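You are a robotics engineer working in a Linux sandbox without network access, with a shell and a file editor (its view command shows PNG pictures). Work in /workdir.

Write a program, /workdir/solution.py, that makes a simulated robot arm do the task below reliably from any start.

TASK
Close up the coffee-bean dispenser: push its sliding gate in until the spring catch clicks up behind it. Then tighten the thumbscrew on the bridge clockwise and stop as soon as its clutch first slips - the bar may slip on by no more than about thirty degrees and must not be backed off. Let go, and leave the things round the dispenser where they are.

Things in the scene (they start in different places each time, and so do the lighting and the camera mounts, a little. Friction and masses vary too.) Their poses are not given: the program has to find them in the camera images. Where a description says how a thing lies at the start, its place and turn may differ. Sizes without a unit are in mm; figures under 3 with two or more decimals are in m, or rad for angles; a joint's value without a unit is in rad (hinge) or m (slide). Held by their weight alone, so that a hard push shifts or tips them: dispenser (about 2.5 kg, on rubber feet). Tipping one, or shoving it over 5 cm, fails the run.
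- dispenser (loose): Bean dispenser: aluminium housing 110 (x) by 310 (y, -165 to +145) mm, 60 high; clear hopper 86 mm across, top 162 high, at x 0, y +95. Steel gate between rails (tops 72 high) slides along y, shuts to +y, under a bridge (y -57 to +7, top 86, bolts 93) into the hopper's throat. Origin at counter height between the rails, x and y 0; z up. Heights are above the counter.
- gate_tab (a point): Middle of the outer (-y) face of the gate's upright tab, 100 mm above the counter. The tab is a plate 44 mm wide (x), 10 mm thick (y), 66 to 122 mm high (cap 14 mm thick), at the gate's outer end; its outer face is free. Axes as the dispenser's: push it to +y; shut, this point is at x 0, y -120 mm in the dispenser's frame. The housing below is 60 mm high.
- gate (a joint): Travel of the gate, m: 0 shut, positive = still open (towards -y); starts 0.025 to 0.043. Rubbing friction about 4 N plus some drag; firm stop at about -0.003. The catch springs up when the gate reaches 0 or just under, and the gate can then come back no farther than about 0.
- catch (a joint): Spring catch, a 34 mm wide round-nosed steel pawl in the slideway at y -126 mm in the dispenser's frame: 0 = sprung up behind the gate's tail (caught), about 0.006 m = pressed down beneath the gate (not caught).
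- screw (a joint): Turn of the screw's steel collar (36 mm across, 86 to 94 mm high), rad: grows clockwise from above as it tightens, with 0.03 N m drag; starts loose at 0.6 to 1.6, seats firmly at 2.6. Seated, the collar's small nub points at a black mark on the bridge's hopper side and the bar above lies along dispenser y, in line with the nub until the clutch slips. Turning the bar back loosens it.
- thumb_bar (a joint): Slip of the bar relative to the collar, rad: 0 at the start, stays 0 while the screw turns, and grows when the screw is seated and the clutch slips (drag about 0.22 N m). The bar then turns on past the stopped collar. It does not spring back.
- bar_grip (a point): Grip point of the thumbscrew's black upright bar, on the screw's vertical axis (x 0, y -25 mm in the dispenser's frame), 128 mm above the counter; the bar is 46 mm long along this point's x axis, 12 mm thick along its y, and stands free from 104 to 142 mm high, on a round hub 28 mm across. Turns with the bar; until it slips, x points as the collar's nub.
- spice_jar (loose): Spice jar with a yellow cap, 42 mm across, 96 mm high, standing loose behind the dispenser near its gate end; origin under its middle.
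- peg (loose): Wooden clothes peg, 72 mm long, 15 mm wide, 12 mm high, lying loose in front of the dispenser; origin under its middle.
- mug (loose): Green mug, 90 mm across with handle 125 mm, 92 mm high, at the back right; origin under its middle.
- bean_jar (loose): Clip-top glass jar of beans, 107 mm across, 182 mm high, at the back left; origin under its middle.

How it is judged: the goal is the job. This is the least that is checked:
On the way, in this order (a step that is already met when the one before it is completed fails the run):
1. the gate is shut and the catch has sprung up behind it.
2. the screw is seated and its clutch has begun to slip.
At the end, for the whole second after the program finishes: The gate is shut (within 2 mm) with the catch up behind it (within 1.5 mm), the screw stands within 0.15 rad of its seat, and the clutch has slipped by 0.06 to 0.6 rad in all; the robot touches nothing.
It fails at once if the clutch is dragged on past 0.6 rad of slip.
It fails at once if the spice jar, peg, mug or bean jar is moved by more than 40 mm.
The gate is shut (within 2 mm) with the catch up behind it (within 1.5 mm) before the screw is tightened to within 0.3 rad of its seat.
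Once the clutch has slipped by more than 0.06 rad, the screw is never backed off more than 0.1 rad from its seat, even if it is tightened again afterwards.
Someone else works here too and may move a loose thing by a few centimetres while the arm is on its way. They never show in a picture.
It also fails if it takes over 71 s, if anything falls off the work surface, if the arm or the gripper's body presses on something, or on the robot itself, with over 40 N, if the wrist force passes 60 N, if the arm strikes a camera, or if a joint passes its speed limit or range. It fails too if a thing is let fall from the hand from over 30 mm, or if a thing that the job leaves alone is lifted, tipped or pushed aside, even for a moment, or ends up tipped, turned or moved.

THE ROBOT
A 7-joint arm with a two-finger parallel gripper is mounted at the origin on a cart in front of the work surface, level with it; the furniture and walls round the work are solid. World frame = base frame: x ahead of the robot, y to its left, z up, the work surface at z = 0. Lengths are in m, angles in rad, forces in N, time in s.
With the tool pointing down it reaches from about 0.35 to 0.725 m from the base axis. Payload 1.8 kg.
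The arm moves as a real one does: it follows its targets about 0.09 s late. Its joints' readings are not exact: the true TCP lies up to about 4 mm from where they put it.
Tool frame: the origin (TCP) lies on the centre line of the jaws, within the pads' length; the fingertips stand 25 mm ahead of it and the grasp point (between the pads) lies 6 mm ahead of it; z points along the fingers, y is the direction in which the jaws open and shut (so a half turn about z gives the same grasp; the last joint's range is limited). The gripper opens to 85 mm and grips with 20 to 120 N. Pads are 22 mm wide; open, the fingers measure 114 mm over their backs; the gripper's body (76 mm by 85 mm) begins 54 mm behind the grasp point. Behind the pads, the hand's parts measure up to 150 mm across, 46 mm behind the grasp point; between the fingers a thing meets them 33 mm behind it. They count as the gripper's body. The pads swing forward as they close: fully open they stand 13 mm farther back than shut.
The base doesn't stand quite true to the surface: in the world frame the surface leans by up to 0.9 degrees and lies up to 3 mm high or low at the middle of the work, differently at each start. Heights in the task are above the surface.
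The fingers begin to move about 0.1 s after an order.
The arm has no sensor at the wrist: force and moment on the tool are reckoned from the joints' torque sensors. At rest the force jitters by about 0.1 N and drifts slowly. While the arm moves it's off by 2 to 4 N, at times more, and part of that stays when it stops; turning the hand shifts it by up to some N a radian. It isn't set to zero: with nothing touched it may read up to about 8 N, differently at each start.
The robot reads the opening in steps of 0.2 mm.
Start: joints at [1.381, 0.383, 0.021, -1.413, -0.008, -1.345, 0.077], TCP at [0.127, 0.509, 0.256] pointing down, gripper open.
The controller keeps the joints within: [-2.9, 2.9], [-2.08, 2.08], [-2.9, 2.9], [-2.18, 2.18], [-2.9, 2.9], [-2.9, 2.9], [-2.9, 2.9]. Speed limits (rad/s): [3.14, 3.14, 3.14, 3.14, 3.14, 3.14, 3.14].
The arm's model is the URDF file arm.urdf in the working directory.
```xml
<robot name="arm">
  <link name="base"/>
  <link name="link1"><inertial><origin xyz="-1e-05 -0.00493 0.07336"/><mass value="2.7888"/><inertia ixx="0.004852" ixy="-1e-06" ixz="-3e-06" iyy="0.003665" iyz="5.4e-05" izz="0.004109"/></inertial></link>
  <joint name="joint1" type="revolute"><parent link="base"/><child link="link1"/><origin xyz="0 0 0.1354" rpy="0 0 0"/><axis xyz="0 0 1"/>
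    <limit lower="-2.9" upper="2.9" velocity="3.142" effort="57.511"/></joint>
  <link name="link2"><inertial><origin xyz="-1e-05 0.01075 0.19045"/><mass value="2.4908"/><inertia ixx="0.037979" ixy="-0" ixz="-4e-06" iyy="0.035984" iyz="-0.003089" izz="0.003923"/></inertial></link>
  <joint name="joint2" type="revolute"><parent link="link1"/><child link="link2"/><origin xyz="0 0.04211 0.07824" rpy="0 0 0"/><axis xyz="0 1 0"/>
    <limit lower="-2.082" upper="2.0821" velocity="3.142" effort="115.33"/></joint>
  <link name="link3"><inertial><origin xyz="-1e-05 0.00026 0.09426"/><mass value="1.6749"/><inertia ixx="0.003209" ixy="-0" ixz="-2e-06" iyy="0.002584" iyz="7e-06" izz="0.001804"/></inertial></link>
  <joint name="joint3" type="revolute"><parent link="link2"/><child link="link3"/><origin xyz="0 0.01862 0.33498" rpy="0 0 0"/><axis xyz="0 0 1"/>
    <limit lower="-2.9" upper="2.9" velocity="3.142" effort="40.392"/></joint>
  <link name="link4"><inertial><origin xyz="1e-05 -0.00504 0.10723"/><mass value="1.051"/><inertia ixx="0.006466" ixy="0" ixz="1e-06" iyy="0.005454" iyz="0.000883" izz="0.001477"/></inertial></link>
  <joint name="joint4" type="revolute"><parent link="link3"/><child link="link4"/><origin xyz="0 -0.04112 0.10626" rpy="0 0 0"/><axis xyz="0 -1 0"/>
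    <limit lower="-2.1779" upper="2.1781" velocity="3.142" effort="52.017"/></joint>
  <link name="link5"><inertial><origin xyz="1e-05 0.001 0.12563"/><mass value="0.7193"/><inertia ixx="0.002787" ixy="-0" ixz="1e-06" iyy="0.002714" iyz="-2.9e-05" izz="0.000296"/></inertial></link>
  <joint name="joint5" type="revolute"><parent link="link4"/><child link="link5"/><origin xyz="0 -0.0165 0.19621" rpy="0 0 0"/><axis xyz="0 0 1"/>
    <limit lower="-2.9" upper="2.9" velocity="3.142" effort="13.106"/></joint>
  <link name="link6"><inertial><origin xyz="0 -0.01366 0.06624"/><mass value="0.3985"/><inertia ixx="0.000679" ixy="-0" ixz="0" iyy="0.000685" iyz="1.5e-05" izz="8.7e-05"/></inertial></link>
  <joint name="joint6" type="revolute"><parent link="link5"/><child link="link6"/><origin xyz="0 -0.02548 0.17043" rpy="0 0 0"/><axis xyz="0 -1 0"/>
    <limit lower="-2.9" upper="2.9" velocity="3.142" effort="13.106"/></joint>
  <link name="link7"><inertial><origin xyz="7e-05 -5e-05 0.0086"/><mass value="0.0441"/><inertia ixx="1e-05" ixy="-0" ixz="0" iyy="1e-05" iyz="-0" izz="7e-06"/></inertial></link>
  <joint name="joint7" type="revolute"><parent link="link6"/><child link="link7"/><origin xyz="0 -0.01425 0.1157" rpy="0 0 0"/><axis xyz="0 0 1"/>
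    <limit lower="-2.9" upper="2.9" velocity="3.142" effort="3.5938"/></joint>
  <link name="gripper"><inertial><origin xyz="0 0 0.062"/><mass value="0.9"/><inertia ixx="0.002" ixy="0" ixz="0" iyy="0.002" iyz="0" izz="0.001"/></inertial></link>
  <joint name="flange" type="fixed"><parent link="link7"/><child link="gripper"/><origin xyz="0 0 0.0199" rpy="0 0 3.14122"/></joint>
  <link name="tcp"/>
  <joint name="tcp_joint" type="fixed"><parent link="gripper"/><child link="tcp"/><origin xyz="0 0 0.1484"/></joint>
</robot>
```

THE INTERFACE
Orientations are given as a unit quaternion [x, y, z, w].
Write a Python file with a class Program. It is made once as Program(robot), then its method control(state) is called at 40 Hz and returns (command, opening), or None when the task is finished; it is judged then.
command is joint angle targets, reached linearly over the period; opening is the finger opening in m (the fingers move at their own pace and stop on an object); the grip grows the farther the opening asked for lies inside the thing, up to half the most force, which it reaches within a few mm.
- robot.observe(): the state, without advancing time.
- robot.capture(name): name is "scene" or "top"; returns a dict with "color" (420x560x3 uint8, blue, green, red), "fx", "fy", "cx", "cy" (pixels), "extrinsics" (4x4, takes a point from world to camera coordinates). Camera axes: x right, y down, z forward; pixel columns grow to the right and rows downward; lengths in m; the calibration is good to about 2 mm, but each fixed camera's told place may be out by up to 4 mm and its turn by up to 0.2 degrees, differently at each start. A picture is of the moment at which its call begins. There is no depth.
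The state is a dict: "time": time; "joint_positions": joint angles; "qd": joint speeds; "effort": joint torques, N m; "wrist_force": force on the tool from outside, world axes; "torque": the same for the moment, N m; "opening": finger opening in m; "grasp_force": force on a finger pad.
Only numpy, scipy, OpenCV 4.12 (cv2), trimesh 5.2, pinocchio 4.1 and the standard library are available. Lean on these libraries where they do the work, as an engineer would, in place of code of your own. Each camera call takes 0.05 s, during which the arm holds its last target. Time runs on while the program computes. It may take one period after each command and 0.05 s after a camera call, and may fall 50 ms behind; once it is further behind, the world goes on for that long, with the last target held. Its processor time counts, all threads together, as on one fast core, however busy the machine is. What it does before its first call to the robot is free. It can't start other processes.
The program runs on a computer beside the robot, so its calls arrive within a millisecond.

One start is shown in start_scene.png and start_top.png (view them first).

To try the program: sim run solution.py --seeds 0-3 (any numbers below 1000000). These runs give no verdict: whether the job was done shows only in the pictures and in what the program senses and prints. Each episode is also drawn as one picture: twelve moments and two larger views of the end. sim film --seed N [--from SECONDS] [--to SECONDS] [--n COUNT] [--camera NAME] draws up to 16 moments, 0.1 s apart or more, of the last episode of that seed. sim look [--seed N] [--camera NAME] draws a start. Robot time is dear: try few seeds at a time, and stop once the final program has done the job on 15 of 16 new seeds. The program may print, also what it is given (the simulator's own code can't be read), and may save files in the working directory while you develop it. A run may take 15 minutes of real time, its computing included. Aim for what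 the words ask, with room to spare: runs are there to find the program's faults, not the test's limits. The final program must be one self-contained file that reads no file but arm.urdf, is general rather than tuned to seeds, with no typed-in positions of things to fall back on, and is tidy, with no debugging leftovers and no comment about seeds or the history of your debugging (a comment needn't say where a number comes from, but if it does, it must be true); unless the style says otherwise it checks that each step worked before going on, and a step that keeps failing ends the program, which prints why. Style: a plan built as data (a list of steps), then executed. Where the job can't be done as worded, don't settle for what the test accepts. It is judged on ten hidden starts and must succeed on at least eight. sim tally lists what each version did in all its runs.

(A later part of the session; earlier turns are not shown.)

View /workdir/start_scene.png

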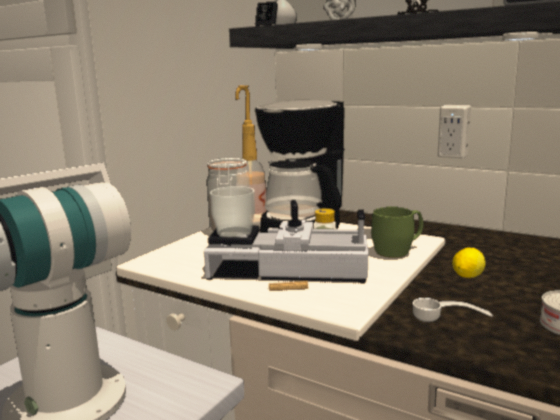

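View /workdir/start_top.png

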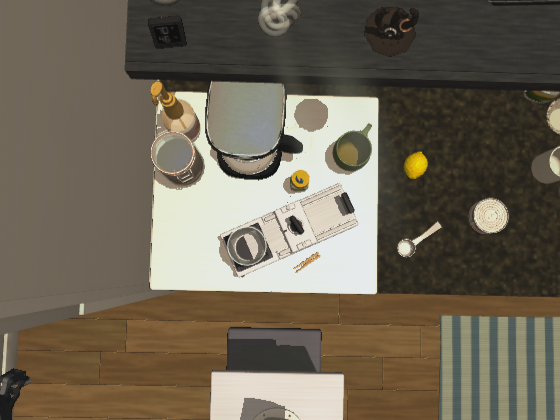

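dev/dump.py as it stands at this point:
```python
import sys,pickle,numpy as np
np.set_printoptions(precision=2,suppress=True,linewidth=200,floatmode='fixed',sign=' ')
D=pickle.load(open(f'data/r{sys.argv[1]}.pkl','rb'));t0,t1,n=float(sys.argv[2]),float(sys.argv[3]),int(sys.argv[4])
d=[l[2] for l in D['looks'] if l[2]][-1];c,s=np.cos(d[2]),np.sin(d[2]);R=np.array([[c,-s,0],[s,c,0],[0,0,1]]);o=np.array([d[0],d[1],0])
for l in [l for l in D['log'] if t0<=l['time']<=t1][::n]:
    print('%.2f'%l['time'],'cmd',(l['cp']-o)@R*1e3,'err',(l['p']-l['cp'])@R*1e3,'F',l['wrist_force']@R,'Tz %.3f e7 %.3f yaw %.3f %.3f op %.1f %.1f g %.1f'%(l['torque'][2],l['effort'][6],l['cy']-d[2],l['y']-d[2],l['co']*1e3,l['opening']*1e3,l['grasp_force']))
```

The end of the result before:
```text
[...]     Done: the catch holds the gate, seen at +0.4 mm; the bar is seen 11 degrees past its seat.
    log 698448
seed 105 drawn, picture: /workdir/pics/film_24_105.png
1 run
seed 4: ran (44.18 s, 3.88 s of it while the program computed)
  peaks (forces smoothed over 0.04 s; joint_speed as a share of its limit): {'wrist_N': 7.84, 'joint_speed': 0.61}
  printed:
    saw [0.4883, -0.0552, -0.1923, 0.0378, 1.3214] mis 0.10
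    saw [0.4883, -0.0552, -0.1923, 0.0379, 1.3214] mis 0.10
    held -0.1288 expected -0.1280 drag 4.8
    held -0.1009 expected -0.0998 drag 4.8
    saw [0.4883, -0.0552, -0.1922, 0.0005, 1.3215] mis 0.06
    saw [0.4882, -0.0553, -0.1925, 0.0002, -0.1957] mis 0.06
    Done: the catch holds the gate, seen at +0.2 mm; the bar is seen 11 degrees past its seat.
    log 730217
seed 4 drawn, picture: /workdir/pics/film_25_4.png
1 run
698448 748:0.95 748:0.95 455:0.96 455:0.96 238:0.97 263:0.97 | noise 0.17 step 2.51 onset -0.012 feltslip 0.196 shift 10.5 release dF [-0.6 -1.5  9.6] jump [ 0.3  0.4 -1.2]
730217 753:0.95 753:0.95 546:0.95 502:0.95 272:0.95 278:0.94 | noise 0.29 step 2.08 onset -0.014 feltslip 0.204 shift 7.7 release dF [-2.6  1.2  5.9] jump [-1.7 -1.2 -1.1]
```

```bash
cd /workdir; cat solution.py; awk 'length>100{print FILENAME": "FNR}' solution.py
```

```text
"""Shut the bean dispenser's gate, then tighten its thumbscrew until the clutch slips.

The top camera finds the dispenser by its black parts; touch does the fine work.
The job is the list PLAN at the end of the file, which Program carries out.
Units are m, rad, N and s. Yaws are counter-clockwise seen from above.
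"""
from collections import Counter, deque
from contextlib import suppress
from itertools import pairwise
from typing import Callable, NamedTuple

import cv2
import numpy as np
import pinocchio as pin
from scipy.optimize import least_squares

DT = 1 / 40
UP = np.array([0.0, 0.0, 1.0])

# The dispenser, in its own frame.
SCREW_Y = -0.025
HOPPER_Y = 0.095
TAB_FACE_Y = -0.120         # outer face, gate shut
TAB_THICKNESS = 0.010
OVERTRAVEL = 0.003          # from shut to the gate's firm stop
BAR_LENGTH = 0.046
BAR_THICKNESS = 0.012


class StepFailed(Exception):
    """A step did not have the effect that it should."""


def require(condition, complaint):
    if not condition:
        raise StepFailed(complaint)


def rot_z(yaw):
    c, s = np.cos(yaw), np.sin(yaw)
    return np.array([[c, -s, 0.0], [s, c, 0.0], [0.0, 0.0, 1.0]])


def half_turn_near(angle, centre):
    """The angle plus or minus whole half turns, as near to centre as it gets."""
    return centre + (angle - centre + np.pi / 2) % np.pi - np.pi / 2


# ---------------------------------------------------------------- seeing

class Dispenser(NamedTuple):
    x: float
    y: float
    yaw: float
    gate: float     # travel; positive is open
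    to_seat: float  # clockwise turn that brings the bar in line with the dispenser's y

    def to_world(self, points):
        return np.asarray(points) @ rot_z(self.yaw).T + [self.x, self.y, 0.0]

    def y_of(self, point):
        return (point - self.to_world([0.0, 0.0, 0.0])) @ self.shutting_direction

    @property
    def shutting_direction(self):
        return rot_z(self.yaw)[:, 1]

    @property
    def bar_yaw(self):
        return self.yaw + np.pi / 2 + self.to_seat


def box(y, size_x, size_y, bottom, top, yaw=0.0):
    """Corners of an upright box on the dispenser's centre line."""
    corners = [(i * size_x / 2, j * size_y / 2, z)
               for i in (-1, 1) for j in (-1, 1) for z in (bottom, top)]
    return corners @ rot_z(yaw).T + [0.0, y, 0.0]


def cone(y, *rings):
    """Points on (diameter, height) rings about an upright axis on the centre line."""
    return np.array([(d / 2 * np.cos(a), y + d / 2 * np.sin(a), z) for d, z in rings
                     for a in np.linspace(0, 2 * np.pi, 16, endpoint=False)])


HOUSING = box(-0.010, 0.110, 0.310, 0.060, 0.072)
HOPPER = cone(HOPPER_Y, (0.060, 0.078), (0.086, 0.162))
HOPPER_PLATE = box(HOPPER_Y, 0.088, 0.088, 0.068, 0.078)
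CATCH_SLOT = box(-0.126, 0.036, 0.016, 0.060, 0.066)
HUB = cone(SCREW_Y, (0.028, 0.094), (0.028, 0.104))


def tab_and_cap(gate):
    y = TAB_FACE_Y + TAB_THICKNESS / 2 - gate
    return box(y, 0.044, TAB_THICKNESS, 0.066, 0.110), box(y, 0.048, 0.014, 0.110, 0.120)


def black_parts(d):
    bar = box(SCREW_Y, BAR_THICKNESS, BAR_LENGTH, 0.104, 0.140, d.to_seat)
    return [d.to_world(part) for part in (HOPPER_PLATE, HUB, bar, tab_and_cap(d.gate)[1])]


class Picture:
    """One picture from the top camera, and the dispenser's fit to it."""
    GRID = 0.003                            # cell size of the coarse search
    REACH = ((0.2, 0.85), (-0.45, 0.45))    # x and y range of the coarse search
    BAND = 2.5                              # px either side of an outline that the fit uses
    MOST_MISFIT = 0.2                       # mean error in blackness along the outlines

    def __init__(self, shot, arm_balls):
        self.shot = shot
        self.grey = shot["color"].max(axis=2).astype(np.float32)
        self.hidden = np.zeros(self.grey.shape, np.uint8)
        for centre, radius in arm_balls:
            pixel, rim = self.project(np.array([centre, centre + [0.0, radius, 0.0]]))
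            cv2.circle(self.hidden, pixel.round().astype(int).tolist(),
                       int(np.linalg.norm(rim - pixel)) + 1, 1, -1)

    def project(self, points):
        shot, to_camera = self.shot, np.asarray(self.shot["extrinsics"])
        p = points @ to_camera[:3, :3].T + to_camera[:3, 3]
        return p[..., :2] / p[..., 2:] * [shot["fx"], shot["fy"]] + [shot["cx"], shot["cy"]]

    def outside(self, pixels, solids):
        """How far, in px, each pixel lies outside the outlines of convex solids."""
        distances = []
        for solid in solids:
            corners = self.project(solid)
            hull = corners[cv2.convexHull(corners.astype(np.float32), returnPoints=False).ravel()]
            normals = (np.roll(hull, -1, axis=0) - hull)[:, ::-1] * [1, -1]
            normals /= np.linalg.norm(normals, axis=1, keepdims=True)
            distances.append((pixels @ normals.T - (hull * normals).sum(axis=1)).max(axis=1))
        return np.min(distances, axis=0)

    def darkness(self, sample, full, none):
        """1 up to the grey level full, 0 from none on; sample sets black = 0 and white = 1."""
        black, white = np.percentile(sample, [3, 85])
        level = (self.grey - black) / max(white - black, 1.0)
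        return np.clip((none - level) / (none - full), 0, 1)

    def rough_poses(self, count):
        """The places where a plan view is most like the black parts' pattern, best first."""
        xs, ys = (np.arange(*span, self.GRID) for span in self.REACH)
        plane = np.stack(np.broadcast_arrays(xs[:, None], ys, 0.1), axis=-1)
        lookup = self.project(plane).astype(np.float32)
        dark = self.darkness(cv2.remap(self.grey, lookup, None, cv2.INTER_LINEAR), 0.3, 0.7)
        view = cv2.remap(np.float32(dark * (1 - self.hidden)), lookup, None, cv2.INTER_LINEAR)

        half = 62
        x, y = np.mgrid[-half:half + 1, -half:half + 1] * self.GRID
        from_plate = np.maximum(abs(x), abs(y - HOPPER_Y)) - 0.044
        from_hub = np.hypot(x, y - SCREW_Y) - 0.014
        from_tab_travel = np.maximum(abs(x) - 0.022, abs(y + 0.135) - 0.028)
        pattern = np.zeros(x.shape, np.float32)
        for distance, depth, gap, weight in ((from_plate, 0.012, 0.002, 1.0),
                                             (from_hub, np.inf, 0.008, 0.7),
                                             (from_tab_travel, np.inf, 0.004, 1.0)):
            part = (distance < 0) & (distance > -depth)
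            surround = (distance > gap) & (distance < gap + 0.012)
            pattern += weight * (part / part.sum() - surround / surround.sum())

        yaws = np.arange(-180.0, 180.0, 5.0)
        turns = (cv2.getRotationMatrix2D((half, half), yaw, 1.0) for yaw in yaws)
        scores = np.array([cv2.filter2D(view, -1, cv2.warpAffine(pattern, turn, pattern.shape),
                                        borderType=cv2.BORDER_REPLICATE) for turn in turns])
        for _ in range(count):
            turn, row, column = np.unravel_index(scores.argmax(), scores.shape)
            yield Dispenser(xs[row], ys[column], np.radians(yaws[turn]), 0.0, 0.0)
            scores[:, np.hypot(xs[:, None] - xs[row], ys - ys[column]) < 0.03] = -np.inf

    def find_dispenser(self):
        misfit, d = min(map(self.fit, self.rough_poses(4)))
        require(misfit < self.MOST_MISFIT, "the dispenser was not found in the top picture")
        return d

    def pixels_round(self, d):
        """The pixels on and near the dispenser that the arm doesn't hide, and their blackness."""
        area = np.zeros_like(self.hidden)
        outline = cv2.convexHull(self.project(d.to_world(HOUSING)).round().astype(np.int32))
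        cv2.fillConvexPoly(area, outline, 1)
        blackness = self.darkness(self.grey[area > 0], 0.12, 0.42)
        rows, columns = np.nonzero(cv2.dilate(area, np.ones((13, 13))) > self.hidden)
        return np.column_stack([columns, rows]).astype(float), blackness[rows, columns]

    def edge_pixels(self, d):
        """Those along the black parts' outlines, less any on parts that may look dark or light."""
        pixels, blackness = self.pixels_round(d)
        distance = self.outside(pixels, black_parts(d))
        on_hopper = self.outside(pixels, [d.to_world(HOPPER)]) < 1.5
        steel = [d.to_world(tab_and_cap(d.gate)[0]), d.to_world(CATCH_SLOT)]
        on_steel = (self.outside(pixels, steel) < 1.0) & (distance > -0.5)
        use = (abs(distance) < self.BAND) & ~on_hopper & ~on_steel
        return pixels[use], blackness[use]

    def expected_blackness(self, d, pixels):
        return 0.5 - 0.5 * np.tanh(1.8 * (self.outside(pixels, black_parts(d)) + 0.3))

    def misfit(self, values, pixels, blackness):
        return self.expected_blackness(Dispenser(*values), pixels) - blackness

    def fit(self, d):
        """Fit the outlines of the black parts to a fraction of a pixel; return (misfit, pose)."""
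        seen = self.pixels_round(d)
        for name, values in (("gate", np.arange(-0.004, 0.046, 0.003)),
                             ("to_seat", np.arange(0, np.pi, 0.2))):
            d = min((d._replace(**{name: value}) for value in values),
                    key=lambda guess: np.square(self.misfit(guess, *seen)).sum())
        for _ in range(3):
            pixels, blackness = self.edge_pixels(d)
            if len(pixels) < 500:
                return np.inf, d
            fit = least_squares(self.misfit, d, args=(pixels, blackness), loss="soft_l1",
                                f_scale=0.25, x_scale=[0.002, 0.002, 0.02, 0.002, 0.1], max_nfev=10)
            d = Dispenser(*fit.x)
        return abs(fit.fun).mean(), d._replace(to_seat=half_turn_near(d.to_seat, 0.8))

    def contradicts(self, d):
        """Whether enough of the dispenser's place is in sight to show that it has moved."""
        pixels, blackness = self.edge_pixels(d)
        if len(pixels) < 120:
            return False
        # Correlation, unlike the misfit, bears with the arm's shadow on the dispenser.
        return (np.ptp(blackness) == 0
                or np.corrcoef(self.expected_blackness(d, pixels), blackness)[0, 1] < 0.5)


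# ---------------------------------------------------------------- moving

class Arm:
    """Moves the hand, always pointing down. Motions are generators of commands."""
    SPEED = 0.18        # mean speeds of free moves
    TURN_RATE = 1.0

    def __init__(self):
        self.model = pin.buildModelFromUrdf("arm.urdf")
        self.data = self.model.createData()
        self.tcp = self.model.getFrameId("tcp")
        self.recent = deque(maxlen=4)
        self.joints = self.place = self.yaw = self.opening = None      # as last commanded

    def sense(self, state):
        self.recent.append(state)
        if self.joints is None:
            self.joints = np.array(state["joint_positions"])
            self.place, self.yaw = self.measured_pose()
            self.opening = state["opening"]

    def reading(self, key, count=1):
        return np.mean([state[key] for state in list(self.recent)[-count:]], axis=0)

    def tcp_frame(self, joints):
        pin.framesForwardKinematics(self.model, self.data, joints)
        return self.data.oMf[self.tcp].copy()

    def measured_pose(self):
        frame = self.tcp_frame(self.reading("joint_positions"))
        return frame.translation.copy(), np.arctan2(frame.rotation[1, 0], frame.rotation[0, 0])

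    def balls(self):
        """(centre, radius) of balls that together cover the arm."""
        tcp = self.tcp_frame(self.reading("joint_positions")).translation
        chain = [joint.translation.copy() for joint in list(self.data.oMi)[2:]] + [tcp]
        return [(centre, 0.07) for a, b in pairwise(chain) for centre in np.linspace(a, b, 9)]

    def command(self, place, yaw):
        """One period's command. Joint 3 is eased towards zero, which keeps the elbow up."""
        rotation = rot_z(yaw) @ np.diag([1.0, -1.0, -1.0])
        joints, solved = self.joints.copy(), [0, 1, 3, 4, 5, 6]
        joints[2] *= 0.95
        for _ in range(3):
            frame = self.tcp_frame(joints)
            error = np.r_[place - frame.translation, pin.log3(rotation @ frame.rotation.T)]
            jacobian = pin.computeFrameJacobian(self.model, self.data, joints, self.tcp,
                                                pin.LOCAL_WORLD_ALIGNED)
            joints[solved] += np.linalg.lstsq(jacobian[:, solved], error, rcond=1e-3)[0]
        require(np.linalg.norm(error) < 1e-3
                and np.all(abs(joints) < self.model.upperPositionLimit - 0.03)
                and np.all(abs(joints - self.joints) < 0.8 * DT * self.model.velocityLimit),
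                "the move is beyond the arm's reach or speed")
        self.joints, self.place, self.yaw = joints, np.array(place), yaw
        return joints, self.opening

    def float_at(self, yaw, slack=0.0):
        """One period's command that gives way to whatever the fingers touch."""
        pulled = self.measured_pose()[0] - self.place
        return self.command(self.place + 0.15 * (pulled - np.clip(pulled, -slack, slack)), yaw)

    def wait(self, seconds):
        for _ in periods(seconds):
            yield self.joints, self.opening

    def move(self, place, yaw=None):
        """Go straight to a pose."""
        start, start_yaw = self.place, self.yaw
        shift, turn = place - start, 0.0 if yaw is None else yaw - start_yaw
        for s in ease(np.hypot(np.linalg.norm(shift) / self.SPEED, turn / self.TURN_RATE)):
            yield self.command(start + s * shift, start_yaw + s * turn)

    def swing(self, goal_bearing):
        """Turn the whole arm about the base axis."""
        start, start_yaw = self.place, self.yaw
        turn = goal_bearing - bearing(start)
        for s in ease(abs(turn) / self.TURN_RATE):
            yield self.command(rot_z(s * turn) @ start, start_yaw + s * turn)

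    def rise(self, height):
        if self.place[2] < height - 0.001:
            yield from self.move(at_height(self.place, height))

    def lower(self, height):
        """Go down slowly, and flinch back from anything underneath."""
        unloaded = self.reading("wrist_force", 4)[2]
        while self.place[2] > height:
            yield self.command(self.place - 0.025 * DT * UP, self.yaw)
            if self.reading("wrist_force", 2)[2] - unloaded > 14.0:
                yield self.command(self.place + 0.004 * UP, self.yaw)
                raise StepFailed("the hand came down on something")
        yield from self.wait(0.2)

    def open_jaws(self, opening):
        self.opening = opening
        for _ in periods(2.0):
            if abs(self.reading("opening") - opening) < 0.002:
                return
            yield self.joints, self.opening
        raise StepFailed("the fingers did not reach their opening")


def periods(seconds):
    return range(round(seconds / DT))


def ease(seconds):
    """Minimum-jerk progress from 0 to 1, one value for each period."""
    s = np.linspace(0, 1, int(max(seconds, 0.5) / DT) + 2)[1:]
    return s ** 3 * (10 - 15 * s + 6 * s ** 2)


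def at_height(place, height):
    return np.array([place[0], place[1], height])


def bearing(place):
    return np.arctan2(place[1], place[0])


# ---------------------------------------------------------------- the steps

# TCP heights; the fingertips are 25 mm lower.
SWING_Z = 0.290
CLEAR_Z = 0.205
OVER_BAR_Z = 0.182
BAR_Z = 0.140
OVER_TAB_Z = 0.165
TAB_Z = 0.123

SWING_RADIUS = 0.27
STANDBY_RADIUS = 0.45
PAD_WIDTH = 0.022
STOP_Y = TAB_FACE_Y + OVERTRAVEL - PAD_WIDTH / 2    # the TCP's y with the gate at its stop
BAR_OPENING = 0.044
AIM_ERROR = 0.014           # the most that camera and arm together are taken to be out

SCREW_RATE = 0.3
CLUTCH_JUMP = 0.0008        # sudden extra lag of the last joint that marks the seat
SLIP = 0.2                  # how far the clutch is let slip
SEAT_ERROR = 0.08           # the most that the seat as seen is taken to be out


class Job:
    """The steps of the job, and what they have learnt so far."""

    def __init__(self, robot):
        self.robot = robot
        self.arm = Arm()
        self.dispenser = None
        self.gate_drag = 6.0        # until it has been felt
        self.y_offset = 0.0         # along the dispenser: where it is felt less where it is seen

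    def picture(self):
        yield from self.arm.wait(0.2)
        return Picture(self.robot.capture("top"), self.arm.balls())

    def look(self):
        self.dispenser = (yield from self.picture()).find_dispenser()

    def confirm_unmoved(self):
        picture = yield from self.picture()
        require(not picture.contradicts(self.dispenser), "the dispenser has been moved")

    def standby_place(self):
        """A place to the right of the dispenser, where the arm hides nothing of it."""
        rightmost = min(map(bearing, self.dispenser.to_world(HOUSING)))
        return rot_z(rightmost - 0.22) @ [STANDBY_RADIUS, 0.0, CLEAR_Z]

    def pushing_yaw(self):
        """The hand's yaw at which the edges of both pads meet the tab."""
        return half_turn_near(self.dispenser.yaw + np.pi / 2, -1.0)

    def swing_round(self):
        """Tuck the hand in, clear of the walls, and turn to the far side of the work."""
        arm = self.arm
        arm.opening = 0.0
        yield from arm.move(rot_z(bearing(arm.place)) @ [SWING_RADIUS, 0.0, SWING_Z])
        yield from arm.swing(bearing(self.standby_place()))
        yield from arm.wait(0.1)
        require(np.linalg.norm(arm.measured_pose()[0] - arm.place) < 0.03, "the arm is held up")

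    def survey(self):
        """Stand aside and look; if the dispenser has moved, stand aside from it anew."""
        for _ in range(3):
            yield from self.arm.rise(CLEAR_Z)
            yield from self.arm.move(self.standby_place(), self.pushing_yaw())
            yield from self.look()
            if np.linalg.norm(self.standby_place() - self.arm.place) < 0.01:
                return
        raise StepFailed("the dispenser does not stay in one place")

    def descend_at(self, y, yaw, opening, from_z, to_z):
        """Bring the fingers down on the dispenser's centre line."""
        arm = self.arm
        yield from arm.rise(from_z)
        arm.opening = opening
        yield from arm.move(self.dispenser.to_world([0.0, y, from_z]), yaw)
        yield from arm.open_jaws(opening)
        yield from self.confirm_unmoved()
        yield from arm.lower(to_z)
        yield from self.confirm_unmoved()

    def slide_tab(self, from_y, held_y, speed, complaint):
        """Push the tab with shut fingers until it is held near held_y; return the y reached.

        The dispenser may slide at about twice the gate's drag, so the push
        ends as soon as the hand stands still under a load just above that drag.
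        """
        arm, d = self.arm, self.dispenser
        yield from self.descend_at(from_y, self.pushing_yaw(), 0.0, OVER_TAB_Z, TAB_Z)
        direction = np.sign(held_y - from_y) * d.shutting_direction
        track, drags = deque(maxlen=8), []
        for _ in periods((abs(held_y - from_y) + AIM_ERROR + 0.008) / speed):
            yield arm.command(arm.place + speed * DT * direction, arm.yaw)
            hand = arm.measured_pose()[0]
            track.append(d.y_of(hand))
            load = 2 * arm.reading("grasp_force", 2)
            if np.ptp(track) > 0.0004:
                if load > 1.0:
                    drags.append(load)
                if len(drags) > 40:
                    self.gate_drag = np.median(drags)
            elif load > self.gate_drag + 2.0 and abs(track[-1] - held_y) < AIM_ERROR:
                yield arm.command(at_height(hand, TAB_Z), arm.yaw)
                yield from arm.move(arm.place - 0.006 * direction)
                yield from arm.wait(0.15)
                return track[-1]
        raise StepFailed(complaint)

    def push_gate(self):
        touch_y = STOP_Y - OVERTRAVEL - self.dispenser.gate
        felt_y = yield from self.slide_tab(touch_y - AIM_ERROR - 0.004, STOP_Y, 0.012,
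                                           "the gate's stop was not felt")
        self.y_offset = felt_y - STOP_Y
        self.dispenser = self.dispenser._replace(gate=-OVERTRAVEL)

    def try_catch(self):
        """Nudge the tab back: a catch that has sprung up stops the gate."""
        touch_y = STOP_Y + self.y_offset + PAD_WIDTH + TAB_THICKNESS
        yield from self.slide_tab(touch_y + 0.011, touch_y - OVERTRAVEL, 0.008,
                                  "the catch does not hold the gate")

    def check_gate(self):
        """A coarse cross-check on what was felt: a pixel spans over 2 mm."""
        yield from self.survey()
        gate = self.dispenser.gate
        require(gate < 0.006, f"the gate is seen {1000 * gate:.0f} mm open")

    def grip_bar(self):
        """Close on the bar slowly, letting it centre the hand."""
        arm, d = self.arm, self.dispenser
        yaw = half_turn_near(d.bar_yaw, bearing((d.x, d.y)) + (d.to_seat + SLIP) / 2)
        yield from self.descend_at(SCREW_Y + self.y_offset, yaw, BAR_OPENING, OVER_BAR_Z, BAR_Z)
        while arm.opening > BAR_THICKNESS - 0.002:
            arm.opening -= 0.015 * DT
            yield arm.float_at(yaw, slack=0.0005)
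        for _ in periods(0.6):
            yield arm.float_at(yaw)
        require(abs(arm.reading("opening") - BAR_THICKNESS) < 0.002
                and arm.reading("grasp_force") > 15.0, "the bar is not between the pads")

    def tighten(self):
        """Turn clockwise to the seat, and on by SLIP from there.

        When the clutch takes up, the last joint's lag behind its target jumps, far more
        clearly than the torque reading does. If that is missed, the seat as seen stands.
        """
        arm = self.arm
        seat, felt = arm.yaw - self.dispenser.to_seat, False
        lags = []
        while arm.yaw > seat - SLIP:
            yield arm.float_at(arm.yaw - SCREW_RATE * DT)
            require(arm.reading("grasp_force") > 10.0, "the bar slipped out of the pads")
            lags.append(arm.joints[6] - arm.reading("joint_positions")[6])
            bar_yaw = arm.yaw + lags[-1]
            jumped = len(lags) > 20 and lags[-1] - lags[-3] > CLUTCH_JUMP
            if jumped and not felt and abs(bar_yaw - seat) < SEAT_ERROR:
                seat, felt = bar_yaw, True
        yield from arm.wait(0.3)
        require(abs(arm.joints[6] - arm.reading("joint_positions")[6]) < 0.05,
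                "the bar did not turn all the way")
        if not felt:
            print("The clutch was not felt; the turn was ended by the seat as seen.")

    def let_go(self):
        """Take the load off the hand, open it if it is round the bar, and lift it clear."""
        arm = self.arm
        yield from arm.move(at_height(arm.measured_pose()[0], arm.place[2]))
        if arm.opening > 0.0:
            yield from arm.open_jaws(max(arm.opening, BAR_OPENING))
        yield from arm.rise(CLEAR_Z)

    def check_result(self):
        yield from self.check_gate()
        slip = -self.dispenser.to_seat
        require(0.08 < slip < 0.5, f"the bar is seen {np.degrees(slip):.0f} degrees past its seat")
        print(f"Done: the catch holds the gate, seen at {1000 * self.dispenser.gate:+.1f} mm; "
              f"the bar is seen {np.degrees(slip):.0f} degrees past its seat.")


# ---------------------------------------------------------------- the plan

class Step(NamedTuple):
    name: str
    action: Callable            # a generator method of Job; raises StepFailed if its check fails
    retry_from: str | None      # where to resume after a failure; None gives up at once


PLAN = [
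    Step("find the dispenser", Job.look, retry_from="find the dispenser"),
    Step("swing round", Job.swing_round, retry_from=None),
    Step("survey the gate", Job.survey, retry_from="survey the gate"),
    Step("push the gate shut", Job.push_gate, retry_from="survey the gate"),
    Step("try the catch", Job.try_catch, retry_from="survey the gate"),
    Step("see the gate shut", Job.check_gate, retry_from="survey the gate"),
    Step("grip the bar", Job.grip_bar, retry_from="see the gate shut"),
    Step("tighten the screw", Job.tighten, retry_from="see the gate shut"),
    Step("let go", Job.let_go, retry_from="let go"),
    Step("see the job done", Job.check_result, retry_from="see the gate shut"),
]
TRIES = 3
LAST_RETRY_TIME = 50.0


class Program:
    def __init__(self, robot):
        cv2.setNumThreads(1)
        self.job = Job(robot)
        self.commands = self.execute(PLAN)

    def control(self, state):
        self.job.arm.sense(state)
        return next(self.commands, None)

    def execute(self, plan):
        names = [step.name for step in plan]
        failures = Counter()
        index = 0
        while index < len(plan):
            step = plan[index]
            try:
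                yield from step.action(self.job)
                index += 1
            except StepFailed as why:
                failures[step.name] += 1
                give_up = (step.retry_from is None or failures[step.name] == TRIES
                           or self.job.arm.reading("time") > LAST_RETRY_TIME)
                print(f"{'Giving up' if give_up else 'Trying again'}: '{step.name}' failed: {why}.")
                with suppress(StepFailed):
                    yield from self.job.let_go()
                if give_up:
                    return
                index = names.index(step.retry_from)
```

```bash
cd /workdir; sim run solution.py --seeds 200-215 | grep -v printed: | sed 's/(forces smoothed.*limit)//'
```

```text
seed 200: ran (42.78 s, 3.68 s of it while the program computed)
  peaks : {'wrist_N': 8.11, 'joint_speed': 0.59}
    Done: the catch holds the gate, seen at -0.8 mm; the bar is seen 11 degrees past its seat.
seed 201: ran (46.11 s, 3.66 s of it while the program computed)
  peaks : {'wrist_N': 7.36, 'joint_speed': 0.62}
    Done: the catch holds the gate, seen at -1.1 mm; the bar is seen 11 degrees past its seat.
seed 202: ran (42.93 s, 3.68 s of it while the program computed)
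  peaks : {'wrist_N': 9.65, 'joint_speed': 0.61}
    Done: the catch holds the gate, seen at +1.1 mm; the bar is seen 10 degrees past its seat.
seed 203: ran (43.26 s, 3.66 s of it while the program computed)
  peaks : {'wrist_N': 10.73, 'joint_speed': 0.59}
    Done: the catch holds the gate, seen at +0.9 mm; the bar is seen 12 degrees past its seat.
seed 204: ran (44.16 s, 3.76 s of it while the program computed)
  peaks : {'wrist_N': 9.75, 'joint_speed': 0.61}
    Done: the catch holds the gate, seen at +0.1 mm; the bar is seen 11 degrees past its seat.
seed 205: ran (43.71 s, 3.66 s of it while the program computed)
  peaks : {'wrist_N': 7.86, 'joint_speed': 0.61}
    Done: the catch holds the gate, seen at +0.5 mm; the bar is seen 13 degrees past its seat.
seed 206: ran (45.91 s, 3.93 s of it while the program computed)
  peaks : {'wrist_N': 7.47, 'joint_speed': 0.59}
    Done: the catch holds the gate, seen at -1.0 mm; the bar is seen 10 degrees past its seat.
seed 207: ran (44.31 s, 3.91 s of it while the program computed)
  peaks : {'wrist_N': 9.64, 'joint_speed': 0.62}
    Done: the catch holds the gate, seen at +0.9 mm; the bar is seen 10 degrees past its seat.
seed 208: ran (52.93 s, 4.4 s of it while the program computed)
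  peaks : {'wrist_N': 10.4, 'joint_speed': 0.62}
    Trying again: 'push the gate shut' failed: the gate's stop was not felt.
    Done: the catch holds the gate, seen at +0.5 mm; the bar is seen 12 degrees past its seat.
seed 209: ran (45.25 s, 3.73 s of it while the program computed)
  peaks : {'wrist_N': 8.0, 'joint_speed': 0.61}
    Done: the catch holds the gate, seen at +1.3 mm; the bar is seen 12 degrees past its seat.
seed 210: ran (39.86 s, 3.71 s of it while the program computed)
  peaks : {'wrist_N': 9.87, 'joint_speed': 0.59}
    Trying again: 'push the gate shut' failed: the gate's stop was not felt.
    Trying again: 'push the gate shut' failed: the gate's stop was not felt.
    Giving up: 'push the gate shut' failed: the gate's stop was not felt.
seed 211: ran (43.4 s, 3.62 s of it while the program computed)
  peaks : {'wrist_N': 9.49, 'joint_speed': 0.62}
    Done: the catch holds the gate, seen at +0.7 mm; the bar is seen 10 degrees past its seat.
seed 212: ran (44.31 s, 3.76 s of it while the program computed)
  peaks : {'wrist_N': 7.87, 'joint_speed': 0.59}
    Done: the catch holds the gate, seen at -0.9 mm; the bar is seen 10 degrees past its seat.
seed 213: ran (44.98 s, 3.65 s of it while the program computed)
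  peaks : {'wrist_N': 8.93, 'joint_speed': 0.63}
    Done: the catch holds the gate, seen at +1.2 mm; the bar is seen 12 degrees past its seat.
seed 214: ran (43.4 s, 3.67 s of it while the program computed)
  peaks : {'wrist_N': 7.84, 'joint_speed': 0.62}
    Done: the catch holds the gate, seen at +1.4 mm; the bar is seen 12 degrees past its seat.
seed 215: ran (44.16 s, 3.73 s of it while the program computed)
  peaks : {'wrist_N': 7.89, 'joint_speed': 0.62}
    Done: the catch holds the gate, seen at -0.1 mm; the bar is seen 10 degrees past its seat.
seed 200 drawn, picture: /workdir/pics/film_41_200.png
seed 201 drawn, picture: /workdir/pics/film_41_201.png
seed 202 drawn, picture: /workdir/pics/film_41_202.png
seed 203 drawn, picture: /workdir/pics/film_41_203.png
seed 204 drawn, picture: /workdir/pics/film_41_204.png
seed 205 drawn, picture: /workdir/pics/film_41_205.png
seed 206 drawn, picture: /workdir/pics/film_41_206.png
seed 207 drawn, picture: /workdir/pics/film_41_207.png
seed 208 drawn, picture: /workdir/pics/film_41_208.png
seed 209 drawn, picture: /workdir/pics/film_41_209.png
seed 210 drawn, picture: /workdir/pics/film_41_210.png
seed 211 drawn, picture: /workdir/pics/film_41_211.png
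seed 212 drawn, picture: /workdir/pics/film_41_212.png
seed 213 drawn, picture: /workdir/pics/film_41_213.png
seed 214 drawn, picture: /workdir/pics/film_41_214.png
seed 215 drawn, picture: /workdir/pics/film_41_215.png
16 run
```

```bash
cd /workdir; cat solution.py dev/log.py > try4.py; (sim run try4.py --seeds 210; sim run try4.py --seeds 208) | tee /tmp/o; for k in $(awk '/ log /{print $2}' /tmp/o); do python3 dev/dump.py $k 12.3 18 5 | cut -c1-100,140-; echo; done
```

View /workdir/pics/film_41_210.png

```text
seed 210: ran (39.91 s, 3.71 s of it while the program computed)
  peaks (forces smoothed over 0.04 s; joint_speed as a share of its limit): {'wrist_N': 9.87, 'joint_speed': 0.59}
  printed:
    saw [0.4694, -0.0158, 0.4, 0.0412, 1.8488] mis 0.07
    saw [0.4694, -0.0158, 0.4001, 0.0412, 1.8488] mis 0.06
    Trying again: 'push the gate shut' failed: the gate's stop was not felt.
    saw [0.4643, -0.0115, 0.3837, -0.0036, 1.8195] mis 0.06
    Trying again: 'push the gate shut' failed: the gate's stop was not felt.
    saw [0.4598, -0.0077, 0.369, -0.0038, 1.8335] mis 0.06
    Giving up: 'push the gate shut' failed: the gate's stop was not felt.
    log 592789
seed 210 drawn, picture: /workdir/pics/film_42_210.png
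1 run
seed 208: ran (53.12 s, 4.54 s of it while the program computed)
  peaks (forces smoothed over 0.04 s; joint_speed as a share of its limit): {'wrist_N': 10.4, 'joint_speed': 0.62}
  printed:
    saw [0.4603, -0.0409, 0.1962, 0.0243, 1.3445] mis 0.07
    saw [0.4603, -0.0409, 0.1962, 0.0243, 1.3442] mis 0.07
    Trying again: 'push the gate shut' failed: the gate's stop was not felt.
    saw [0.4553, -0.0314, 0.179, -0.0035, 1.3367] mis 0.08
    held -0.1282 expected -0.1280 drag 4.9
    held -0.0999 expected -0.0992 drag 4.9
    saw [0.4549, -0.0308, 0.179, 0.0005, 1.368] mis 0.08
    saw [0.455, -0.0308, 0.1799, 0.0005, -0.2035] mis 0.08
    Done: the catch holds the gate, seen at +0.5 mm; the bar is seen 12 degrees past its seat.
    log 969710
seed 208 drawn, picture: /workdir/pics/film_43_208.png
1 run
12.30 cmd [  11.40 -181.60  122.50] err [ 0.05 -1.27  0.02] F [-2.90 -5.78 -0.22] Tz -0.339 e7 -0.29
12.43 cmd [  11.35 -180.10  122.50] err [ 0.04 -1.27  0.01] F [-2.89 -5.19 -0.47] Tz -0.275 e7 -0.18
12.55 cmd [  11.31 -178.60  122.50] err [ 0.05 -1.27  0.01] F [-2.41 -5.81  0.24] Tz -0.394 e7 -0.20
12.68 cmd [  11.26 -177.10  122.50] err [-0.01 -1.85  0.11] F [-1.46 -6.40  0.39] Tz -0.482 e7 -0.48
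12.80 cmd [  11.21 -175.60  122.50] err [-0.04 -3.21  0.19] F [-0.50 -7.96 -0.77] Tz -0.367 e7 -0.18
12.93 cmd [  11.17 -174.10  122.50] err [-0.08 -4.57  0.30] F [  2.26 -10.03  -3.52] Tz -0.493 e7 -0
13.05 cmd [  11.12 -172.60  122.50] err [-0.07 -4.91  0.31] F [  1.51 -10.66  -3.04] Tz -0.444 e7 -0
13.18 cmd [  11.07 -171.10  122.50] err [-0.06 -4.92  0.30] F [  1.99 -11.25  -1.70] Tz -0.631 e7 -0
13.30 cmd [  11.03 -169.60  122.50] err [-0.06 -4.92  0.29] F [  2.53 -11.12  -2.48] Tz -0.704 e7 -0
13.43 cmd [  10.98 -168.10  122.50] err [-0.05 -4.92  0.28] F [  2.34 -10.76  -3.94] Tz -0.615 e7 -0
13.55 cmd [  10.93 -166.60  122.50] err [-0.05 -4.91  0.26] F [  2.59 -10.21  -2.88] Tz -0.576 e7 -0
13.68 cmd [  10.89 -165.10  122.50] err [-0.03 -4.90  0.26] F [ 1.62 -9.66 -3.48] Tz -0.301 e7 -0.16
13.80 cmd [  10.84 -163.60  122.50] err [-0.03 -4.90  0.24] F [ 1.94 -9.40 -3.64] Tz -0.316 e7 -0.15
13.93 cmd [  10.79 -162.10  122.50] err [-0.03 -4.89  0.23] F [ 1.30 -9.04 -3.86] Tz -0.184 e7 -0.04
14.05 cmd [  10.75 -160.61  122.50] err [-0.02 -4.89  0.22] F [ 2.20 -9.35 -3.59] Tz -0.359 e7 -0.31
14.18 cmd [  10.70 -159.11  122.50] err [-0.02 -4.89  0.21] F [ 1.36 -9.35 -5.03] Tz -0.228 e7 -0.08
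14.30 cmd [  10.65 -157.61  122.50] err [-0.22 -5.31  0.39] F [ 2.61 -9.53 -3.72] Tz -0.447 e7 -0.36
14.43 cmd [  10.61 -156.11  122.50] err [-0.50 -6.12  0.68] F [  2.63 -11.03  -4.29] Tz -0.604 e7 -0
14.55 cmd [  10.56 -154.61  122.50] err [-0.50 -6.05  0.66] F [  2.66 -11.64  -4.52] Tz -0.773 e7 -0
14.68 cmd [  10.51 -153.11  122.50] err [-0.49 -6.06  0.65] F [  1.84 -11.66  -4.18] Tz -0.646 e7 -0
14.80 cmd [  10.47 -151.61  122.50] err [-0.48 -6.06  0.64] F [  1.22 -11.45  -4.52] Tz -0.534 e7 -0
14.93 cmd [  10.42 -150.11  122.50] err [-0.48 -6.06  0.62] F [  3.52 -11.51  -3.76] Tz -0.873 e7 -0
15.05 cmd [  10.37 -148.61  122.50] err [-0.47 -6.05  0.61] F [  3.93 -10.41  -4.65] Tz -0.745 e7 -0
15.18 cmd [  10.33 -147.11  122.50] err [-0.46 -6.04  0.60] F [  4.16 -10.51  -4.28] Tz -0.812 e7 -0
15.30 cmd [  10.28 -145.61  122.50] err [-0.49 -6.09  0.63] F [  2.83 -10.11  -4.86] Tz -0.584 e7 -0
15.43 cmd [  10.23 -144.11  122.50] err [-0.51 -6.12  0.63] F [  2.67 -10.32  -5.20] Tz -0.589 e7 -0
15.55 cmd [  10.19 -142.61  122.50] err [-0.51 -6.13  0.62] F [  3.73 -11.59  -3.65] Tz -0.891 e7 -0
15.68 cmd [  10.14 -141.11  122.50] err [-0.50 -6.14  0.63] F [  4.02 -10.91  -3.93] Tz -0.864 e7 -0
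15.80 cmd [  10.09 -139.62  122.50] err [-0.52 -6.14  0.62] F [  3.82 -11.22  -2.13] Tz -0.893 e7 -0
15.93 cmd [  10.05 -138.12  122.50] err [-0.56 -6.22  0.65] F [ 2.57 -9.65 -2.39] Tz -0.493 e7 -0.42
16.05 cmd [  10.00 -136.62  122.50] err [-0.55 -6.22  0.64] F [  1.50 -10.34  -4.21] Tz -0.394 e7 -0
16.18 cmd [   9.95 -135.12  122.50] err [-0.55 -6.21  0.63] F [ 2.02 -9.66 -2.92] Tz -0.379 e7 -0.33
16.30 cmd [   9.91 -133.62  122.50] err [-0.67 -6.06  0.70] F [ 0.48 -9.85 -2.22] Tz -0.350 e7 -0.37
16.43 cmd [   9.86 -132.12  122.50] err [-0.71 -4.25  0.53] F [ 0.04 -9.17 -2.83] Tz -0.413 e7 -0.27
16.55 cmd [   9.81 -130.62  122.50] err [-0.71 -4.64  0.57] F [ 1.47 -9.31 -3.26] Tz -0.508 e7 -0.36
16.68 cmd [   9.77 -129.12  122.50] err [-0.69 -4.62  0.56] F [ 0.37 -9.39 -2.91] Tz -0.364 e7 -0.28
16.80 cmd [   9.72 -127.62  122.50] err [-0.69 -5.84  0.65] F [  1.30 -12.02  -4.42] Tz -0.525 e7 -0
16.93 cmd [   9.67 -126.12  122.50] err [-0.72 -7.20  0.73] F [  2.70 -14.26  -5.39] Tz -0.700 e7 -0
17.05 cmd [   9.63 -124.62  122.50] err [-1.61 -7.74  0.72] F [  1.28 -12.40  -5.11] Tz -0.433 e7 -0
17.18 cmd [   9.58 -123.12  122.50] err [-2.26 -8.46  0.73] F [  2.81 -11.74  -5.45] Tz -0.528 e7 -0
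17.30 cmd [   9.53 -121.62  122.50] err [-2.96 -9.16  0.74] F [  2.88 -11.96  -5.29] Tz -0.604 e7 -0
17.43 cmd [   9.49 -120.12  122.50] err [-3.69 -9.86  0.78] F [  2.05 -12.21  -3.56] Tz -0.563 e7 -0
17.55 cmd [   9.44 -118.63  122.50] err [ -4.38 -10.57   0.82] F [  1.51 -11.70  -3.76] Tz -0.454 e73.2
17.68 cmd [   9.39 -117.13  122.50] err [ -4.88 -11.33   0.86] F [  2.00 -14.03  -5.22] Tz -0.806 e73.4
17.80 cmd [   9.12 -117.40  122.50] err [ -5.16 -10.18   0.87] F [ -0.39 -13.97  -4.95] Tz -0.530 e73.5
17.93 cmd [   7.50 -120.97  122.50] err [-3.63 -6.47  0.86] F [ -0.10 -13.69  -5.21] Tz -0.540 e7 -0

12.31 cmd [   5.85 -162.83  122.50] err [-1.07 -5.32  0.36] F [-0.89 -0.21 -1.55] Tz -0.044 e7 0.052
12.43 cmd [   5.82 -161.33  122.50] err [-1.07 -6.69  0.53] F [ 0.95 -2.91 -4.39] Tz -0.043 e7 0.062
12.56 cmd [   5.80 -159.83  122.50] err [-1.07 -6.41  0.52] F [ 1.48 -3.14 -3.68] Tz -0.053 e7 -0.02
12.68 cmd [   5.78 -158.33  122.50] err [-1.06 -6.42  0.53] F [ 1.53 -0.53 -3.07] Tz -0.192 e7 -0.05
12.81 cmd [   5.75 -156.83  122.50] err [-1.05 -6.42  0.54] F [ 1.05 -1.14 -3.39] Tz -0.161 e7 0.028
12.93 cmd [   5.73 -155.33  122.50] err [-1.05 -6.43  0.54] F [ 1.35 -1.43 -2.63] Tz -0.149 e7 0.052
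13.06 cmd [   5.70 -153.83  122.50] err [-1.05 -6.44  0.55] F [ 0.14 -1.67 -2.14] Tz -0.080 e7 0.030
13.18 cmd [   5.68 -152.33  122.50] err [-1.05 -6.46  0.56] F [ 0.50 -0.55 -2.75] Tz -0.167 e7 -0.03
13.31 cmd [   5.65 -150.83  122.50] err [-1.04 -6.47  0.56] F [ 0.78 -1.00 -2.84] Tz -0.150 e7 -0.13
13.43 cmd [   5.63 -149.33  122.50] err [-1.03 -6.49  0.58] F [ 0.85 -0.16 -2.72] Tz -0.205 e7 -0.03
13.56 cmd [   5.61 -147.83  122.50] err [-1.04 -6.51  0.58] F [ 0.49 -0.90 -2.65] Tz -0.141 e7 0.017
13.68 cmd [   5.58 -146.33  122.50] err [-1.03 -6.52  0.59] F [ 0.65 -1.51 -2.24] Tz -0.114 e7 -0.05
13.81 cmd [   5.56 -144.83  122.50] err [-1.03 -6.54  0.60] F [ 0.82 -2.36 -2.31] Tz -0.067 e7 0.085
13.93 cmd [   5.53 -143.33  122.50] err [-1.03 -6.58  0.61] F [ 0.06 -1.20 -4.14] Tz -0.105 e7 0.008
14.06 cmd [   5.51 -141.83  122.50] err [-1.03 -6.60  0.61] F [ 0.85 -1.13 -3.05] Tz -0.143 e7 -0.11
14.18 cmd [   5.48 -140.33  122.50] err [-1.03 -6.64  0.62] F [ 0.96 -0.09 -2.65] Tz -0.204 e7 -0.02
14.31 cmd [   5.46 -138.84  122.50] err [-1.02 -6.08  0.58] F [ 0.26  0.29 -2.31] Tz -0.174 e7 -0.06
14.43 cmd [   5.43 -137.34  122.50] err [-1.03 -4.99  0.52] F [ 1.25  1.24 -4.54] Tz -0.289 e7 -0.17
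14.56 cmd [   5.41 -135.84  122.50] err [-1.06 -4.31  0.47] F [ 0.39  1.92 -1.78] Tz -0.267 e7 -0.21
14.68 cmd [   5.39 -134.34  122.50] err [-1.14 -4.99  0.54] F [ 1.37 -0.13 -3.76] Tz -0.205 e7 -0.13
14.81 cmd [   5.36 -132.84  122.50] err [-1.18 -6.42  0.62] F [ 2.58 -1.26 -5.14] Tz -0.228 e7 -0.14
14.93 cmd [   5.34 -131.34  122.50] err [-1.44 -7.72  0.67] F [ 3.65 -2.44 -4.77] Tz -0.216 e7 -0.25
15.06 cmd [   5.31 -129.84  122.50] err [-2.23 -8.45  0.70] F [ 3.11 -1.79 -5.18] Tz -0.239 e7 -0.16
15.18 cmd [   5.29 -128.34  122.50] err [-2.73 -9.31  0.72] F [ 2.02 -1.55 -4.52] Tz -0.247 e7 -0.23
15.31 cmd [   5.26 -126.84  122.50] err [ -3.20 -10.09   0.75] F [ 1.79 -2.68 -4.68] Tz -0.210 e7 -0
15.43 cmd [   5.24 -125.34  122.50] err [ -3.66 -10.75   0.78] F [ 1.77 -3.62 -3.32] Tz -0.198 e7 -0
15.56 cmd [   5.21 -123.84  122.50] err [ -4.07 -11.35   0.80] F [ 2.42 -4.96 -2.39] Tz -0.187 e7 -0
15.68 cmd [   5.19 -122.34  122.50] err [ -4.44 -11.85   0.81] F [ 1.02 -5.17 -3.20] Tz -0.137 e7 0.
15.81 cmd [   5.17 -120.84  122.50] err [ -4.76 -12.28   0.83] F [ 1.24 -4.53 -2.79] Tz -0.217 e7 -0
15.93 cmd [   5.14 -119.34  122.50] err [ -5.06 -12.69   0.85] F [ 0.29 -5.16 -2.87] Tz -0.140 e7 -0
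16.06 cmd [   5.12 -117.84  122.50] err [ -5.32 -13.05   0.86] F [-0.10 -5.26 -3.65] Tz -0.128 e7 0.
16.18 cmd [   5.06 -117.03  122.50] err [ -5.51 -12.64   0.88] F [ 0.51 -5.21 -3.88] Tz -0.181 e7 -0
16.31 cmd [   3.95 -119.67  122.50] err [-4.53 -9.24  0.86] F [-0.06 -5.27 -3.67] Tz -0.149 e7 -0.18
16.43 cmd [   1.62 -125.15  122.50] err [-2.32 -3.85  0.73] F [ 0.38 -4.54 -1.10] Tz -0.085 e7 -0.13
16.56 cmd [  -0.13 -129.27  122.50] err [-0.83  0.07  0.45] F [ 4.31 -1.01  1.05] Tz -0.236 e7 -0.43
16.68 cmd [  -0.41 -129.93  122.58] err [-0.45  0.64  0.19] F [ 0.78 -0.63  3.55] Tz -0.109 e7 -0.14
16.81 cmd [  -0.41 -129.93  134.44] err [ -0.70   0.69 -11.53] F [ 1.66 -1.37 -4.09] Tz -0.143 e7 -0
16.93 cmd [  -0.41 -129.93  167.43] err [ -5.29   0.55 -31.61] F [-1.60  0.65 -5.33] Tz -0.114 e7 -0
17.06 cmd [  -0.41 -129.93  197.46] err [ -2.42   7.34 -28.54] F [-3.62  3.19  2.20] Tz -0.066 e7 -0
17.18 cmd [  -0.41 -129.93  205.00] err [ 1.36  9.81 -9.03] F [-2.55  4.70  0.56] Tz -0.173 e7 -0.33
17.31 cmd [  -2.92 -131.61  205.00] err [ 2.37  7.59 -2.46] F [-3.47  6.05  0.10] Tz -0.243 e7 -0.31
17.43 cmd [ -16.50 -140.67  205.00] err [15.46 14.86 -0.49] F [ 0.69  6.73  1.24] Tz -0.334 e7 -0.36
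17.56 cmd [ -42.85 -158.27  205.00] err [ 25.41  18.01   0.63] F [-1.41  4.53  0.80] Tz -0.193 e7 -0
17.68 cmd [ -76.77 -180.92  205.00] err [ 32.22  22.56   0.63] F [-1.81  4.86  0.93] Tz -0.099 e7 -0
17.81 cmd [-109.81 -202.97  205.00] err [ 30.58  20.17   1.02] F [-2.00  4.64  0.04] Tz -0.159 e7 -0
17.93 cmd [-133.85 -219.02  205.00] err [ 21.06  13.43   1.15] F [-2.78  4.43  0.36] Tz -0.124 e7 -0
```

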